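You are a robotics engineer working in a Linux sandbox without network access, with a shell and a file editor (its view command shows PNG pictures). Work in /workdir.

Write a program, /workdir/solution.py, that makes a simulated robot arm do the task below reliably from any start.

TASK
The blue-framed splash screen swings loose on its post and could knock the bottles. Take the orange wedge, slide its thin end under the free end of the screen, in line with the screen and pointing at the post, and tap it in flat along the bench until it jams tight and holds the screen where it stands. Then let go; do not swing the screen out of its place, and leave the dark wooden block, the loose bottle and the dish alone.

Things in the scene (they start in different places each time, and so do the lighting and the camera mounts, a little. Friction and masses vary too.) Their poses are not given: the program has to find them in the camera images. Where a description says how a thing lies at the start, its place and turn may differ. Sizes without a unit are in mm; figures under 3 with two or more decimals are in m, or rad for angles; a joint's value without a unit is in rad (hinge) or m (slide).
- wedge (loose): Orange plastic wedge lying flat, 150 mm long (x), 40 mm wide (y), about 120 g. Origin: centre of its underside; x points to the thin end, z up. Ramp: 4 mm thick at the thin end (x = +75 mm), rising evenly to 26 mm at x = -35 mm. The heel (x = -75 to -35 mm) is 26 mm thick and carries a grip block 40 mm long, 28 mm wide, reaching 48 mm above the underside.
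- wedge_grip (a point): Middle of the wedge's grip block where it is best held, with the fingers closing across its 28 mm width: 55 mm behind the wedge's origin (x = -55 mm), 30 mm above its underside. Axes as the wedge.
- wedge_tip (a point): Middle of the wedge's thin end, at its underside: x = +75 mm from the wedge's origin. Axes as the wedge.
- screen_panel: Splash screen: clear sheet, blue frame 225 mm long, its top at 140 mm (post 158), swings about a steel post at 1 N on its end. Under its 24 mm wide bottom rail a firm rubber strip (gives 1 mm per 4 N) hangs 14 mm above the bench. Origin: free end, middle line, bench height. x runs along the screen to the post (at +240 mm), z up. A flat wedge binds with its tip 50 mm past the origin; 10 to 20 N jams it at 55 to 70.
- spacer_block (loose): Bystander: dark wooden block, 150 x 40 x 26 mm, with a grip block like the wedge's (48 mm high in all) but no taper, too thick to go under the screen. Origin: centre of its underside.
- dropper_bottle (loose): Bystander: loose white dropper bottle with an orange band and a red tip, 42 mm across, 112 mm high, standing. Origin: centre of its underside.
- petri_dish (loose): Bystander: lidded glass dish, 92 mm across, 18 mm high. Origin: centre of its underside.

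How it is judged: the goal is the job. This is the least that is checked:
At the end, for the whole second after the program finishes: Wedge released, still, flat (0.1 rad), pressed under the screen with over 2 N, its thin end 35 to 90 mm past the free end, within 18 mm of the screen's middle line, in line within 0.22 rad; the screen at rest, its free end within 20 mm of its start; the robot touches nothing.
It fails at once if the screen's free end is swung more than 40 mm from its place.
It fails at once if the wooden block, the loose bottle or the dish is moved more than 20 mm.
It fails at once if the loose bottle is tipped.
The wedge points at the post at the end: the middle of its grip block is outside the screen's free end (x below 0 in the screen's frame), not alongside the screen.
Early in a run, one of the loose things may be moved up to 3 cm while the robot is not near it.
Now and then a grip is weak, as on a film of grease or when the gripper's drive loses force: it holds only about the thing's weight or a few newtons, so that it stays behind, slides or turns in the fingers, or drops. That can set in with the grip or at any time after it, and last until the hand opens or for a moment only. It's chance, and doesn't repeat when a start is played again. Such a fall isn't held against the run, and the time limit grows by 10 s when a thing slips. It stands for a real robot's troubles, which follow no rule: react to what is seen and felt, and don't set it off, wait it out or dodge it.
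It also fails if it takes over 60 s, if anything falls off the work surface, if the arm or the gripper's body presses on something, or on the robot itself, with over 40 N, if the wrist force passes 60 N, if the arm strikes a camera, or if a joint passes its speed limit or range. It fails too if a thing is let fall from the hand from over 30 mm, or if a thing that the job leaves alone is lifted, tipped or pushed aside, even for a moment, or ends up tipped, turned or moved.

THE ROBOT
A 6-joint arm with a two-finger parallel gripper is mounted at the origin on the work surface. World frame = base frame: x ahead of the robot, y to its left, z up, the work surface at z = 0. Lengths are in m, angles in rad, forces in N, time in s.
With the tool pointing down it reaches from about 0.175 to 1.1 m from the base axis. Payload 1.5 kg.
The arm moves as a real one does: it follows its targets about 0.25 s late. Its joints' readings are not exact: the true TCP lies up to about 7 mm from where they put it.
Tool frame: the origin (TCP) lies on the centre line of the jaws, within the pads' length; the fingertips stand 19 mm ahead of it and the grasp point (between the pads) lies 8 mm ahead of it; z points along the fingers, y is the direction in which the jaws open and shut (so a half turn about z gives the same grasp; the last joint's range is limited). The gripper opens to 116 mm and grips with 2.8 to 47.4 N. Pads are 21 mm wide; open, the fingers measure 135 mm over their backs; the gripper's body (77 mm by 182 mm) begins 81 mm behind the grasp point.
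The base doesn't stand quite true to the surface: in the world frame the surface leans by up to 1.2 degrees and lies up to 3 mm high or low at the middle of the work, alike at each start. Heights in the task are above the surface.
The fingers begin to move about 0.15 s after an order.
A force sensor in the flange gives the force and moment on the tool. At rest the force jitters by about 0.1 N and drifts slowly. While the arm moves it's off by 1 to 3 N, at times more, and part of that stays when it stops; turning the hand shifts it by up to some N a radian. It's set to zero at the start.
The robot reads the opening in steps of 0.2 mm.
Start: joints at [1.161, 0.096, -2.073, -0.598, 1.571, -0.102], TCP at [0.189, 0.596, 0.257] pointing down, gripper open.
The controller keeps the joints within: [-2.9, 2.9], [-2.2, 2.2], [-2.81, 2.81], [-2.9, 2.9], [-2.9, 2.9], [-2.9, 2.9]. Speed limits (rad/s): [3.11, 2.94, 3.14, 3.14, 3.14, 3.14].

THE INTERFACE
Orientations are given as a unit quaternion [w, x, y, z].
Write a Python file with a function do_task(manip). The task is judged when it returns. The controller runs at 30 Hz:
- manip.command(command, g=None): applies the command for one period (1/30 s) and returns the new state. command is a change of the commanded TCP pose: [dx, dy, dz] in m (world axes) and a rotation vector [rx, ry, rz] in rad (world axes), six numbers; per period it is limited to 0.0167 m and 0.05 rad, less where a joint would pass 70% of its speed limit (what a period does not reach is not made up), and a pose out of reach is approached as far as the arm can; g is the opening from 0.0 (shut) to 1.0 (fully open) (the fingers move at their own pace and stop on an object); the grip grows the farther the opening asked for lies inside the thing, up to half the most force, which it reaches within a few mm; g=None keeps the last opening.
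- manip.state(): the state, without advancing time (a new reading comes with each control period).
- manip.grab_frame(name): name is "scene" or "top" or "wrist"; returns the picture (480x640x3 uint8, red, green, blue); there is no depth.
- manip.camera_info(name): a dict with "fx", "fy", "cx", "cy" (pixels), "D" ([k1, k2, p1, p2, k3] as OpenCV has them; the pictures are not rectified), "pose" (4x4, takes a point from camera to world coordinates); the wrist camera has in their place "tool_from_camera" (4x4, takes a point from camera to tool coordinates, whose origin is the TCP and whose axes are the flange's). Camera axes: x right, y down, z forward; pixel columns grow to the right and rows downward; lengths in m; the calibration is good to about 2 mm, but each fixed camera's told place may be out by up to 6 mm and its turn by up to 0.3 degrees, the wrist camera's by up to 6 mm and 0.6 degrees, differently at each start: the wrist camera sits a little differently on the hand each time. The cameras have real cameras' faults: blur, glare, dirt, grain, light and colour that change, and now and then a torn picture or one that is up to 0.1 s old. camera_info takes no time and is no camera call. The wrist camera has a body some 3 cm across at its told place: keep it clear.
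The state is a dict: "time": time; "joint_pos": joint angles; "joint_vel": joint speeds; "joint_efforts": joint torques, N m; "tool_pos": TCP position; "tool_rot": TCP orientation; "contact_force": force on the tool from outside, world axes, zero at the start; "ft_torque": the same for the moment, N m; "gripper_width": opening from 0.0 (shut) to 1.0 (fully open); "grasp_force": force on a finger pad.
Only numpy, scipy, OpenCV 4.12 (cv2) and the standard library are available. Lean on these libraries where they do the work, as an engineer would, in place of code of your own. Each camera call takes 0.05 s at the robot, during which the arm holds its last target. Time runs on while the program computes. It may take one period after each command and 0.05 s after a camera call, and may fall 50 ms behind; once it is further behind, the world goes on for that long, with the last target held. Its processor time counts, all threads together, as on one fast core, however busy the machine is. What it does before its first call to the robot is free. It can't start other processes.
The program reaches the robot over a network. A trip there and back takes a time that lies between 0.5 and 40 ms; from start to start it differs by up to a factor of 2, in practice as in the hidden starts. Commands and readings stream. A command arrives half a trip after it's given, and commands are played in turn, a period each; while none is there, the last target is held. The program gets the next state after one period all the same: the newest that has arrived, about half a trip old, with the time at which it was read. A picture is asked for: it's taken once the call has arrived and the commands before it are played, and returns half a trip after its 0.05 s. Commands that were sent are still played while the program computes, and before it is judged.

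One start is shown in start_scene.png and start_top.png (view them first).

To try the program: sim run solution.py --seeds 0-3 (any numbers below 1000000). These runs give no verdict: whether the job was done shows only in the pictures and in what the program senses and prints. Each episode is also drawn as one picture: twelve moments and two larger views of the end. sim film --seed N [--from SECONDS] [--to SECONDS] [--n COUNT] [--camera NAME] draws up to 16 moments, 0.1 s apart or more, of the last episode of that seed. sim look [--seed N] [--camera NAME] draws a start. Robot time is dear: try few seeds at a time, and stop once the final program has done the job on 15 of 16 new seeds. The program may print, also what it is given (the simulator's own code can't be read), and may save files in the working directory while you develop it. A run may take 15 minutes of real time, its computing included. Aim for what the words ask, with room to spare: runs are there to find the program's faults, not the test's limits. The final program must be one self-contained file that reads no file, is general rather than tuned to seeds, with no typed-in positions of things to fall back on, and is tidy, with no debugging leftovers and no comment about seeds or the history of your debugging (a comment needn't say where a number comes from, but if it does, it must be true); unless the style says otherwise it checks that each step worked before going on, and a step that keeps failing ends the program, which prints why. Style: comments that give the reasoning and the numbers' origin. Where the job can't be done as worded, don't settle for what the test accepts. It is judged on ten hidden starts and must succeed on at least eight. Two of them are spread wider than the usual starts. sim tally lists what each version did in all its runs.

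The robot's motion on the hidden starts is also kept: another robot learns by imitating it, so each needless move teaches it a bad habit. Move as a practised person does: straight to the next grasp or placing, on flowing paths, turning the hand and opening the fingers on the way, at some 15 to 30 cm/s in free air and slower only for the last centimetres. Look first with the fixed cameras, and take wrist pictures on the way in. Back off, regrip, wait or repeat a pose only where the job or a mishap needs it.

View /workdir/start_scene.png

View /workdir/start_top.png

```bash
cd /workdir; ls -la; sim --help; sim run --help; sim look --help; sim film --help; nproc; python3 -c "import cv2,scipy,numpy;print(cv2.__version__,scipy.__version__,numpy.__version__)"
```

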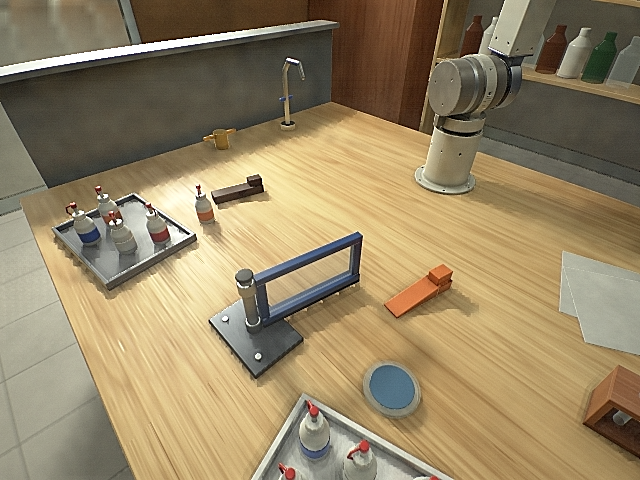

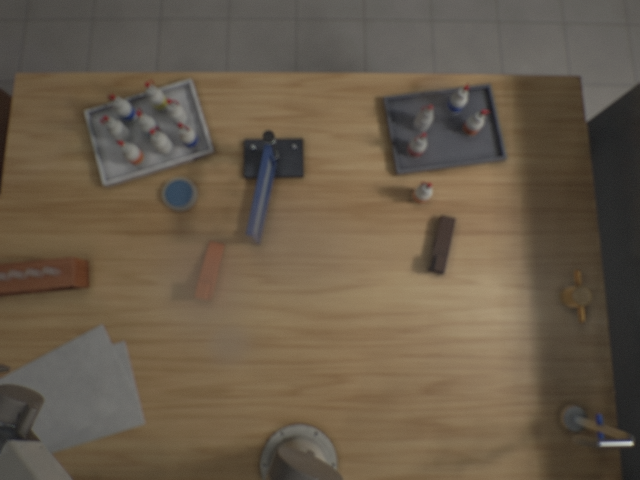

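```text
total 876
drwxr-xr-x  3 agent agent   4096 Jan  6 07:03 .
drwxr-xr-x 23 root  root    4096 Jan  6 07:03 ..
drwxr-xr-x  2 agent agent   4096 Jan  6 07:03 pics
-rw-r--r--  1 agent agent 543117 Jan  1  1970 start_scene.png
-rw-r--r--  1 agent agent 337571 Jan  1  1970 start_top.png
usage: sim [-h] {run,look,film,tally} ...

positional arguments:
  {run,look,film,tally}

options:
  -h, --help            show this help message and exit
usage: sim run [-h] [--seeds SEEDS] [--film] program

positional arguments:
  program

options:
  -h, --help     show this help message and exit
  --seeds SEEDS
  --film
usage: sim look [-h] [--seed SEED] [--camera CAMERA]

options:
  -h, --help       show this help message and exit
  --seed SEED
  --camera CAMERA
usage: sim film [-h] [--seed SEED] [--from START] [--to STOP] [--n N]
                [--camera CAMERA]

options:
  -h, --help       show this help message and exit
  --seed SEED
  --from START
  --to STOP
  --n N
  --camera CAMERA
4
4.12.0 1.16.1 2.3.5
```

```bash
cd /workdir; for s in 1 2; do sim look --seed $s; done; sim look --seed 1 --camera wrist; ls pics; sim tally
```

```text
picture: /workdir/pics/look_1.png
picture: /workdir/pics/look_2.png
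picture: /workdir/pics/look_3.png
look_1.png
look_2.png
look_3.png
no runs yet
```

View /workdir/pics/look_1.png

View /workdir/pics/look_2.png

View /workdir/pics/look_3.png

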